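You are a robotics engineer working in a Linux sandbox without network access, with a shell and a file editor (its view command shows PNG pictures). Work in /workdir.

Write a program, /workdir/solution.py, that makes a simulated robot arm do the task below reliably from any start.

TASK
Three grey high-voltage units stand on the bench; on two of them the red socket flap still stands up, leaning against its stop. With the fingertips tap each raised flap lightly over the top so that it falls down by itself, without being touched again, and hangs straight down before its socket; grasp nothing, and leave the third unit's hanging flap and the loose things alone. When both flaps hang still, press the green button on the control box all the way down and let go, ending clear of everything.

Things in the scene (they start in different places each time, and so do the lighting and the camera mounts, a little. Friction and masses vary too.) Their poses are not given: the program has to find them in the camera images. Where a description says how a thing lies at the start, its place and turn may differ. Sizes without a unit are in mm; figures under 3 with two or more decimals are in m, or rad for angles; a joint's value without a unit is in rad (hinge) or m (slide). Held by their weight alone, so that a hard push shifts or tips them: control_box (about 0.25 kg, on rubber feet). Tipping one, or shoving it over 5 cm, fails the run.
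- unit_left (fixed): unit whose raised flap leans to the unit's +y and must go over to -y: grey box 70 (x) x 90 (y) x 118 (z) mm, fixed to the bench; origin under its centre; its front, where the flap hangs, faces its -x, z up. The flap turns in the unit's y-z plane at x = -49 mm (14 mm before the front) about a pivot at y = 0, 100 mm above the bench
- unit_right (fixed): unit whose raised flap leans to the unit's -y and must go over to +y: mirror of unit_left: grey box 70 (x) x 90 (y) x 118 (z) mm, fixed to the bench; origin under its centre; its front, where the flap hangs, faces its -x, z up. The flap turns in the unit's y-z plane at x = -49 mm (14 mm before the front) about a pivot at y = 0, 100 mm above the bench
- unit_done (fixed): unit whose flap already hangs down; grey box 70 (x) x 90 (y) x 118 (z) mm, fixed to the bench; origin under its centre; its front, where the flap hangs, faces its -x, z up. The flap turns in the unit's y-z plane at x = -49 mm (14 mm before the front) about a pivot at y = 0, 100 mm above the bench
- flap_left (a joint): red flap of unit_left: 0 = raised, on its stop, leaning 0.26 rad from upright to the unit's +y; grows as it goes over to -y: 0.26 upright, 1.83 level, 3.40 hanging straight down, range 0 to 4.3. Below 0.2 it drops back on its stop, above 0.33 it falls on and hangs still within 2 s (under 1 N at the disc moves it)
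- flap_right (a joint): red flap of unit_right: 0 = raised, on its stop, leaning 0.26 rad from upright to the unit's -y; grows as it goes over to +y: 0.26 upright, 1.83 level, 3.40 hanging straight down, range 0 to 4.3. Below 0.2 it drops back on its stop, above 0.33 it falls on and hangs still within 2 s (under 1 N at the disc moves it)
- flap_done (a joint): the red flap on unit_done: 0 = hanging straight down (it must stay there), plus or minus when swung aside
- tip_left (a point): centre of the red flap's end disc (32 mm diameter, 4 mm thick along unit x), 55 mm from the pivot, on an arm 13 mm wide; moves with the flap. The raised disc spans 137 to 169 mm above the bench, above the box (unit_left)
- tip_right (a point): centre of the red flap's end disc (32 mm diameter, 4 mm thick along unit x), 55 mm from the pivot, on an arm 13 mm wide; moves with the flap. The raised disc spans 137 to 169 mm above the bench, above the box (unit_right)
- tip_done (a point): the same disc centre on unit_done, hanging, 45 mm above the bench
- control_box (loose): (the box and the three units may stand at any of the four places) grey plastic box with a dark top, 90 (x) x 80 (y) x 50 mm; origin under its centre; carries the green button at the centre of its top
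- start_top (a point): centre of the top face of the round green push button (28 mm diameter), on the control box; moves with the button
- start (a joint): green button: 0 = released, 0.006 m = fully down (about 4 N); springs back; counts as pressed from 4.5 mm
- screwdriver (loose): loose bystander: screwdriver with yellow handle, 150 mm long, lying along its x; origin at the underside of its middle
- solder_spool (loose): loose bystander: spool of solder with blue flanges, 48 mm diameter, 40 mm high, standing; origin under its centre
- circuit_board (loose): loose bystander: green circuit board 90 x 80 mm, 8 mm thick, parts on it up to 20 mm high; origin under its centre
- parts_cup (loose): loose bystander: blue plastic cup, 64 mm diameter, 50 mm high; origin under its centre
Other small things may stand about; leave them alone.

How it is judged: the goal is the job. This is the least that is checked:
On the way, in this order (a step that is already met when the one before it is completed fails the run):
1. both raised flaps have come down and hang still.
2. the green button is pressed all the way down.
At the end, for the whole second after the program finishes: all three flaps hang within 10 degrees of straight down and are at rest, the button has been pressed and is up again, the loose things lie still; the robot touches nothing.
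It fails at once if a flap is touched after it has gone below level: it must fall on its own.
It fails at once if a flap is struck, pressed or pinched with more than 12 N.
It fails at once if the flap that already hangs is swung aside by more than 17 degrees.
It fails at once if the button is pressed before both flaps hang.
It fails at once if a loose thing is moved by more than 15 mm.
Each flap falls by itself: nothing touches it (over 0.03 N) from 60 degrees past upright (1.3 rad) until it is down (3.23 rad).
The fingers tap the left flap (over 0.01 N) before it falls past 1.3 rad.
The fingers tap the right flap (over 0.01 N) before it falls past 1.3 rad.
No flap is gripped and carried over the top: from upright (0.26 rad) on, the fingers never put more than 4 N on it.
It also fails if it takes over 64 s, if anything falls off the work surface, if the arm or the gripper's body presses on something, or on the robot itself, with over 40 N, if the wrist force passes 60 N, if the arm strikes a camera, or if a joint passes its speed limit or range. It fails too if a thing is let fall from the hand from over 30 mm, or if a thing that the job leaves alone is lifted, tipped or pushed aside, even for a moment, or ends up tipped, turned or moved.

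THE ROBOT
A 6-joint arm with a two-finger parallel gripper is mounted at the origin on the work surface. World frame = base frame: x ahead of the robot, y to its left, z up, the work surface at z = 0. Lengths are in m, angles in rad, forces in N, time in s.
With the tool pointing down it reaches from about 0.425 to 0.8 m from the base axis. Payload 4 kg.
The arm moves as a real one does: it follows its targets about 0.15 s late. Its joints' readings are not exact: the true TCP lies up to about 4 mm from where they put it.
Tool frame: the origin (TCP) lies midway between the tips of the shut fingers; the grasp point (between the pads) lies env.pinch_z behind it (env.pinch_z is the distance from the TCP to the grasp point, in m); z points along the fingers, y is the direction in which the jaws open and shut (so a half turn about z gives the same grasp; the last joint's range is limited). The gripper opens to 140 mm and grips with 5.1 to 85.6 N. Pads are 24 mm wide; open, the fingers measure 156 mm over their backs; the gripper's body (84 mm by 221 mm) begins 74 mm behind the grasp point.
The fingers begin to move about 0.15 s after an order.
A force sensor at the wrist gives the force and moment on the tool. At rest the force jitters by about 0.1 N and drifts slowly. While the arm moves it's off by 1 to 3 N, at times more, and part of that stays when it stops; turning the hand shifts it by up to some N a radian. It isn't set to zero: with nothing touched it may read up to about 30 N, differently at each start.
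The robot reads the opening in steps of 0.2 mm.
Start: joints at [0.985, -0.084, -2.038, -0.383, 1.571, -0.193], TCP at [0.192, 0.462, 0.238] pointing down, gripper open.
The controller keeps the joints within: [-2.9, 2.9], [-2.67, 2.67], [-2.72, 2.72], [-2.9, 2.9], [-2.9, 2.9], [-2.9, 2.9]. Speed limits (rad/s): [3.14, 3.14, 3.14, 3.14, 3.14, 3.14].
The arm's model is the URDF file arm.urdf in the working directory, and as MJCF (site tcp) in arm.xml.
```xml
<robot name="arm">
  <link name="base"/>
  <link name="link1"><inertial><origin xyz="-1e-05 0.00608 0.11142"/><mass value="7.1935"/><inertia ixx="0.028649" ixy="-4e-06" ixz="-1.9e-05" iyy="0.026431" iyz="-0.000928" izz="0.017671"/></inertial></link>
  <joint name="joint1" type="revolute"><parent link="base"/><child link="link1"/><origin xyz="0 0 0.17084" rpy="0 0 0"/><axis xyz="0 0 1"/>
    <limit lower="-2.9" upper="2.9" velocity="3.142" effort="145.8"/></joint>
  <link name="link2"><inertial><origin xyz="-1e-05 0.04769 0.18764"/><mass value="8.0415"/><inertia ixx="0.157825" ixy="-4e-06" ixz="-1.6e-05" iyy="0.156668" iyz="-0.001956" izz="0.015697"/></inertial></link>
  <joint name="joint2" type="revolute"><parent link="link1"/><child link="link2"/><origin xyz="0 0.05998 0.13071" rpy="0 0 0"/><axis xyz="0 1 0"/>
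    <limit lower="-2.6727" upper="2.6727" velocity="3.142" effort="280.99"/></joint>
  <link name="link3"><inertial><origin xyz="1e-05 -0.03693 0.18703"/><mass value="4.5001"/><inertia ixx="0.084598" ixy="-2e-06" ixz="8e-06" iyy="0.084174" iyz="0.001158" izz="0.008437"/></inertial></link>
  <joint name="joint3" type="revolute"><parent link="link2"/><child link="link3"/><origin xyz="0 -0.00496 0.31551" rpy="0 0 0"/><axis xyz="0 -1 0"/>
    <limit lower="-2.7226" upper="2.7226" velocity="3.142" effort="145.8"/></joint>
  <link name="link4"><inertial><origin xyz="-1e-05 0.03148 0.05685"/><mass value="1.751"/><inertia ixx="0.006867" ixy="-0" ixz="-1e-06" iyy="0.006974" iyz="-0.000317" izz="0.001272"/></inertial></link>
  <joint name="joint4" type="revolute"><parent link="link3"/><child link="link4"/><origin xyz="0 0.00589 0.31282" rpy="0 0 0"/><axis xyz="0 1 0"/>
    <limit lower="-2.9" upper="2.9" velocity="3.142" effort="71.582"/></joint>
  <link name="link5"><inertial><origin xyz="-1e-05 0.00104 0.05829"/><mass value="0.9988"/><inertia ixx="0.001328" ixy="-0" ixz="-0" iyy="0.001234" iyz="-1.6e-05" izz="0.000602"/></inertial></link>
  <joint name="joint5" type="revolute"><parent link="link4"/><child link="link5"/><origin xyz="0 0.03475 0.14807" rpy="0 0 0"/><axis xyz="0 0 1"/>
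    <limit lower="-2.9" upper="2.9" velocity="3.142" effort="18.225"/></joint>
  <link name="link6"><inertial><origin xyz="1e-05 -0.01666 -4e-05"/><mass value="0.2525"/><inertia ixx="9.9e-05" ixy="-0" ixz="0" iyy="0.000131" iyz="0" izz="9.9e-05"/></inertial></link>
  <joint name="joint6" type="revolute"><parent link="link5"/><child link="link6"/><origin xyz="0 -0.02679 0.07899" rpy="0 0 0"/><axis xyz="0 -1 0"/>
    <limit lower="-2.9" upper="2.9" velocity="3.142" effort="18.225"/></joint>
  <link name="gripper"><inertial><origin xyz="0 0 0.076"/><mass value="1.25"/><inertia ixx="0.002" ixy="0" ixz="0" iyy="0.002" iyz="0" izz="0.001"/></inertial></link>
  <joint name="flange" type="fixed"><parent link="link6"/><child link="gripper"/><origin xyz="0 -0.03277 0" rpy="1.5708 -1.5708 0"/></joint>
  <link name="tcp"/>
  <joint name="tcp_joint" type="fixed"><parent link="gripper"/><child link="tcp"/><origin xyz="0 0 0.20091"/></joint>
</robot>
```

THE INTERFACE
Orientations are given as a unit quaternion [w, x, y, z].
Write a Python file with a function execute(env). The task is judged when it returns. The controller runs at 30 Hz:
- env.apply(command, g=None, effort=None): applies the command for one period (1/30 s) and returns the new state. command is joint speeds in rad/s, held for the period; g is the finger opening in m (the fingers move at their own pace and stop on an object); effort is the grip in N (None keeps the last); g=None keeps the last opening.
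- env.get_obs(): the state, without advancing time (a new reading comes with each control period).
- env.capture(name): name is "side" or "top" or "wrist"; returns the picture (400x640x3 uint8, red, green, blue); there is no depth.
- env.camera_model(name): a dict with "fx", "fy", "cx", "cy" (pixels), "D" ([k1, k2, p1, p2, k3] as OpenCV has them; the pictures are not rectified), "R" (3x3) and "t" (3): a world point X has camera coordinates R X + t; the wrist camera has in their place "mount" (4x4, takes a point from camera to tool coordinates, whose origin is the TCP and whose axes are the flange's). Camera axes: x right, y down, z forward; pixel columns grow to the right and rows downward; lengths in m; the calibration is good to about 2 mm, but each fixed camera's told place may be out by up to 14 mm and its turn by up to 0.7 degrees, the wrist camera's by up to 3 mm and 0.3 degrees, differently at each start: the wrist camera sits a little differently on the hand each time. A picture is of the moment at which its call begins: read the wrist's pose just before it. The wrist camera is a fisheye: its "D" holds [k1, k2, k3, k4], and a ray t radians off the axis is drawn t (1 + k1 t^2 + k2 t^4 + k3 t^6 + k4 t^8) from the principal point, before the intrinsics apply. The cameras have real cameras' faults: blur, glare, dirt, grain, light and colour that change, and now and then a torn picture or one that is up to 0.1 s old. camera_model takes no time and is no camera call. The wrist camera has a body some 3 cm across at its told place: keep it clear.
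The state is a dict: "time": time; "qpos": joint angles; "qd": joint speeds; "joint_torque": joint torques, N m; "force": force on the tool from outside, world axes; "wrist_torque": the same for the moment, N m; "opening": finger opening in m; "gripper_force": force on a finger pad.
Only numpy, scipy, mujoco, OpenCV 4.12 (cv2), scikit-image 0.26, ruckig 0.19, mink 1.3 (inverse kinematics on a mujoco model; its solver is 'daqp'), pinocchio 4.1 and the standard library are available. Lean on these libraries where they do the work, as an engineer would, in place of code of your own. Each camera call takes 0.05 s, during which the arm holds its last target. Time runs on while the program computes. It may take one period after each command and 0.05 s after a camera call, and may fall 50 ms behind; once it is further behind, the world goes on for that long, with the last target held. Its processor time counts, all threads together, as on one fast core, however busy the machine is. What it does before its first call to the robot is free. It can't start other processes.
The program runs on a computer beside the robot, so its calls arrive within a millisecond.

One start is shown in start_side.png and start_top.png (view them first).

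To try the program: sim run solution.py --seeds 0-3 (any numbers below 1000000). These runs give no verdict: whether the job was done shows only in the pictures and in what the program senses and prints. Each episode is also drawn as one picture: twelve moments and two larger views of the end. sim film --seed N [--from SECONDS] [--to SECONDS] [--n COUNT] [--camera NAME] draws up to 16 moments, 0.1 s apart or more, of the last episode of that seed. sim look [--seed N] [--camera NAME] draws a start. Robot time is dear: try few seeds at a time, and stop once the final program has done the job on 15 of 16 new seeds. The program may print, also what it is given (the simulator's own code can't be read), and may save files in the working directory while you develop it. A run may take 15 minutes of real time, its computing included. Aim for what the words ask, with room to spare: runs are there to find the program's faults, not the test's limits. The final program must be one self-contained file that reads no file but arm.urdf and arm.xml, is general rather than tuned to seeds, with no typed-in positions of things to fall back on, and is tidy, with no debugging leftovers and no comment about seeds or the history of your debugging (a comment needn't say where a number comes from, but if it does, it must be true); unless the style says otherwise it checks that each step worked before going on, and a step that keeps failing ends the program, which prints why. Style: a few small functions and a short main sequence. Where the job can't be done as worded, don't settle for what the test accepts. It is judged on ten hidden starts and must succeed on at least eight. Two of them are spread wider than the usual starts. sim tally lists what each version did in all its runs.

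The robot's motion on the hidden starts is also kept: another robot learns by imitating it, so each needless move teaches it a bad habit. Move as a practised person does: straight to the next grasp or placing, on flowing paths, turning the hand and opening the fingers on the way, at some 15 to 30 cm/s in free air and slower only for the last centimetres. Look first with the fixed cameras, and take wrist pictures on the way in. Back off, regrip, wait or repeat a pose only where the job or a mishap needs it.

View /workdir/start_side.png

View /workdir/start_top.png

```bash
cd /workdir; ls -la; cat arm.xml; sim --help; sim run --help; sim look --help; sim film --help; nproc
```

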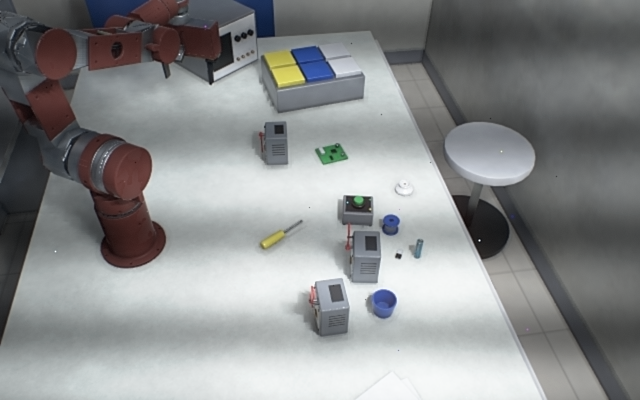

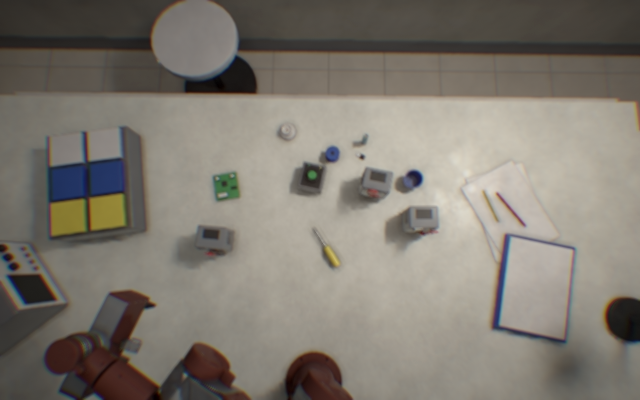

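```text
total 516
drwxr-xr-x  3 agent agent   4096 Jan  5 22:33 .
drwxr-xr-x 23 root  root    4096 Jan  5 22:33 ..
-rw-r--r--  1 agent agent   3069 Jan  1  1970 arm.urdf
-rw-r--r--  1 agent agent   2104 Jan  1  1970 arm.xml
drwxr-xr-x  2 agent agent   4096 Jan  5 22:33 pics
-rw-r--r--  1 agent agent 283409 Jan  1  1970 start_side.png
-rw-r--r--  1 agent agent 219761 Jan  1  1970 start_top.png
<mujoco model="arm">
  <compiler angle="radian" eulerseq="XYZ"/>
  <worldbody>
    <body name="link1" pos="0 0 0.17084" euler="0 0 0">
      <joint name="joint1" axis="0 0 1" range="-2.9 2.9" armature="2.16"/>
      <inertial pos="-1e-05 0.00608 0.11142" mass="7.1935" fullinertia="0.028649 0.026431 0.017671 -4e-06 -1.9e-05 -0.000928"/>
      <body name="link2" pos="0 0.05998 0.13071" euler="0 0 0">
        <joint name="joint2" axis="0 1 0" range="-2.6727 2.6727" armature="5.34"/>
        <inertial pos="-1e-05 0.04769 0.18764" mass="8.0415" fullinertia="0.157825 0.156668 0.015697 -4e-06 -1.6e-05 -0.001956"/>
        <body name="link3" pos="0 -0.00496 0.31551" euler="0 0 0">
          <joint name="joint3" axis="0 -1 0" range="-2.7226 2.7226" armature="1.9"/>
          <inertial pos="1e-05 -0.03693 0.18703" mass="4.5001" fullinertia="0.084598 0.084174 0.008437 -2e-06 8e-06 0.001158"/>
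          <body name="link4" pos="0 0.00589 0.31282" euler="0 0 0">
            <joint name="joint4" axis="0 1 0" range="-2.9 2.9" armature="0.581"/>
            <inertial pos="-1e-05 0.03148 0.05685" mass="1.751" fullinertia="0.006867 0.006974 0.001272 -0 -1e-06 -0.000317"/>
            <body name="link5" pos="0 0.03475 0.14807" euler="0 0 0">
              <joint name="joint5" axis="0 0 1" range="-2.9 2.9" armature="0.115"/>
              <inertial pos="-1e-05 0.00104 0.05829" mass="0.9988" fullinertia="0.001328 0.001234 0.000602 -0 -0 -1.6e-05"/>
              <body name="link6" pos="0 -0.02679 0.07899" euler="0 0 0">
                <joint name="joint6" axis="0 -1 0" range="-2.9 2.9" armature="0.103"/>
                <inertial pos="1e-05 -0.01666 -4e-05" mass="0.2525" fullinertia="9.9e-05 0.000131 9.9e-05 -0 0 0"/>
                <body name="gripper" pos="0 -0.03277 0" euler="1.5708 -1.5708 0">
                  <inertial pos="0 0 0.076" mass="1.25" diaginertia="0.002 0.002 0.001"/>
                  <site name="tcp" pos="0 0 0.20091"/>
                </body>
              </body>
            </body>
          </body>
        </body>
      </body>
    </body>
  </worldbody>
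</mujoco>usage: sim [-h] {run,look,film,tally} ...

positional arguments:
  {run,look,film,tally}

options:
  -h, --help            show this help message and exit
usage: sim run [-h] [--seeds SEEDS] [--film] program

positional arguments:
  program

options:
  -h, --help     show this help message and exit
  --seeds SEEDS
  --film
usage: sim look [-h] [--seed SEED] [--camera CAMERA]

options:
  -h, --help       show this help message and exit
  --seed SEED
  --camera CAMERA
usage: sim film [-h] [--seed SEED] [--from START] [--to STOP] [--n N]
                [--camera CAMERA]

options:
  -h, --help       show this help message and exit
  --seed SEED
  --from START
  --to STOP
  --n N
  --camera CAMERA
4
```

```bash
cd /workdir; for s in 1 2 3; do sim look --seed $s; done; sim look --seed 1 --camera wrist; ls pics
mkdir -p data; cat > probe.py <<'E'
import numpy as np, pickle, time
def execute(env):
    d={'obs':env.get_obs(),'pinch':env.pinch_z}
    for c in ['side','top','wrist']:
        d[c+'_m']=env.camera_model(c)
        d[c]=[env.capture(c) for _ in range(3)]
    print({k:v for k,v in d.items() if k not in('side','top','wrist')})
    print([a for a in dir(env) if not a.startswith('_')])
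    pickle.dump(d,open('data/start_%d.pkl'%(time.time()*1000),'wb'))
E
time sim run probe.py --seeds 0-1; ls data pics
```

```text
picture: /workdir/pics/look_1.png
picture: /workdir/pics/look_2.png
picture: /workdir/pics/look_3.png
picture: /workdir/pics/look_4.png
look_1.png
look_2.png
look_3.png
look_4.png
seed 0: ran (1.75 s)
  peaks (forces smoothed over 0.04 s; joint_speed as a share of its limit): {'wrist_N': 0.06, 'joint_speed': 0.0}
  printed:
    {'obs': {'time': 0.0, 'qpos': array([ 0.9845111 , -0.08378685, -2.03796511, -0.37857086,  1.57081808,
           -0.19253156]), 'qd': array([-7.44284260e-04, -5.33250239e-04, -4.01392781e-04, -1.03703563e-03,
           -2.09358480e-03,  3.09679203e-05]), 'joint_torque': array([ 2.15086831e-02, -2.59532489e+01,  2.76804384e+01, -6.14998443e+00,
           -6.55081811e-03,  1.04705948e-02]), 'force': array([  4.09775234,   7.83423513, -13.11968686]), 'wrist_torque': array([ 0.19153203, -0.24214015, -0.08370357]), 'gripper_force': 0.0, 'opening': 0.140399}, 'pinch': 0.0115, 'side_m': {'fx': 539.6, 'fy': 539.6, 'cx': 319.5, 'cy': 199.5, 'D': array([0., 0., 0., 0., 0.]), 'R': array([[ 9.80438154e-01, -1.96827278e-01, -2.19864134e-04],
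           [-1.36212737e-01, -6.77697159e-01, -7.22615147e-01],
           [ 1.42081371e-01,  7.08509409e-01, -6.91250534e-01]]), 't': array([-0.5449299 ,  0.13922757,  1.5133502 ])}, 'top_m': {'fx': 387.2, 'fy': 387.2, 'cx': 323.5, 'cy': 198.7, 'D': array([0., 0., 0., 0., 0.]), 'R': array([[-0.01300172, -0.99991492,  0.00105447],
           [-0.98804691,  0.01268539, -0.15363067],
           [ 0.15360423, -0.00303933, -0.98812778]]), 't': array([-0.01944538,  0.57181766,  1.20976804])}, 'wrist_m': {'fx': 213.93, 'fy': 214.31, 'cx': 331.07, 'cy': 203.52, 'D': array([-0.01835, -0.00654,  0.00138, -0.0001 ]), 'mount': array([[ 4.00521939e-04, -9.75725212e-01, -2.18998060e-01,
             6.58950945e-02],
           [ 9.99999784e-01,  5.05101639e-04, -4.21549630e-04,
            -1.76307251e-02],
           [ 5.21932881e-04, -2.18997844e-01,  9.75725203e-01,
            -1.80274707e-01],
           [ 0.00000000e+00,  0.00000000e+00,  0.00000000e+00,
             1.00000000e+00]])}}
    ['IKError', 'apply', 'camera_model', 'capture', 'get_obs', 'pinch_z']
seed 1: ran (1.75 s)
  peaks (forces smoothed over 0.04 s; joint_speed as a share of its limit): {'wrist_N': 0.06, 'joint_speed': 0.0}
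  printed:
    {'obs': {'time': 0.0, 'qpos': array([ 0.98452556, -0.0837736 , -2.03798528, -0.37858525,  1.57082216,
           -0.19249331]), 'qd': array([-0.00122787, -0.00019236, -0.00029825, -0.0007751 , -0.00074792,
            0.00064114]), 'joint_torque': array([ 2.71720503e-02, -2.59874953e+01,  2.76933642e+01, -6.14610600e+00,
            2.23084411e-02,  2.43442958e-02]), 'force': array([ 1.1551419 , -7.49829718, -3.38388981]), 'wrist_torque': array([-0.07301036,  0.03629885, -0.09011103]), 'gripper_force': 0.0, 'opening': 0.140399}, 'pinch': 0.0115, 'side_m': {'fx': 539.6, 'fy': 539.6, 'cx': 319.5, 'cy': 199.5, 'D': array([0., 0., 0., 0., 0.]), 'R': array([[ 0.97412552, -0.22485433, -0.02280346],
           [-0.17350378, -0.67935306, -0.71300481],
           [ 0.14483062,  0.69851267, -0.70078823]]), 't': array([-0.54372325,  0.15912281,  1.51388883])}, 'top_m': {'fx': 387.2, 'fy': 387.2, 'cx': 323.5, 'cy': 198.7, 'D': array([0., 0., 0., 0., 0.]), 'R': array([[-0.01965196, -0.9997622 , -0.0094522 ],
           [-0.98649361,  0.02092709, -0.16245744],
           [ 0.16261661,  0.00613193, -0.98667028]]), 't': array([0.00975063, 0.55782073, 1.22357774])}, 'wrist_m': {'fx': 213.93, 'fy': 214.31, 'cx': 331.07, 'cy': 203.52, 'D': array([-0.01835, -0.00654,  0.00138, -0.0001 ]), 'mount': array([[ 4.00521939e-04, -9.75725212e-01, -2.18998060e-01,
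             6.58951951e-02],
           [ 9.99999784e-01,  5.05101639e-04, -4.21549630e-04,
            -1.76326946e-02],
           [ 5.21932881e-04, -2.18997844e-01,  9.75725203e-01,
            -1.80278209e-01],
           [ 0.00000000e+00,  0.00000000e+00,  0.00000000e+00,
             1.00000000e+00]])}}
    ['IKError', 'apply', 'camera_model', 'capture', 'get_obs', 'pinch_z']
2 run
data:
start_1799188494894.pkl
start_1799188495189.pkl

pics:
look_1.png
look_2.png
look_3.png
look_4.png

real	0m3.392s
user	0m0.016s
sys	0m0.008s
```

View /workdir/pics/look_1.png

View /workdir/pics/look_2.png

View /workdir/pics/look_3.png

View /workdir/pics/look_4.png

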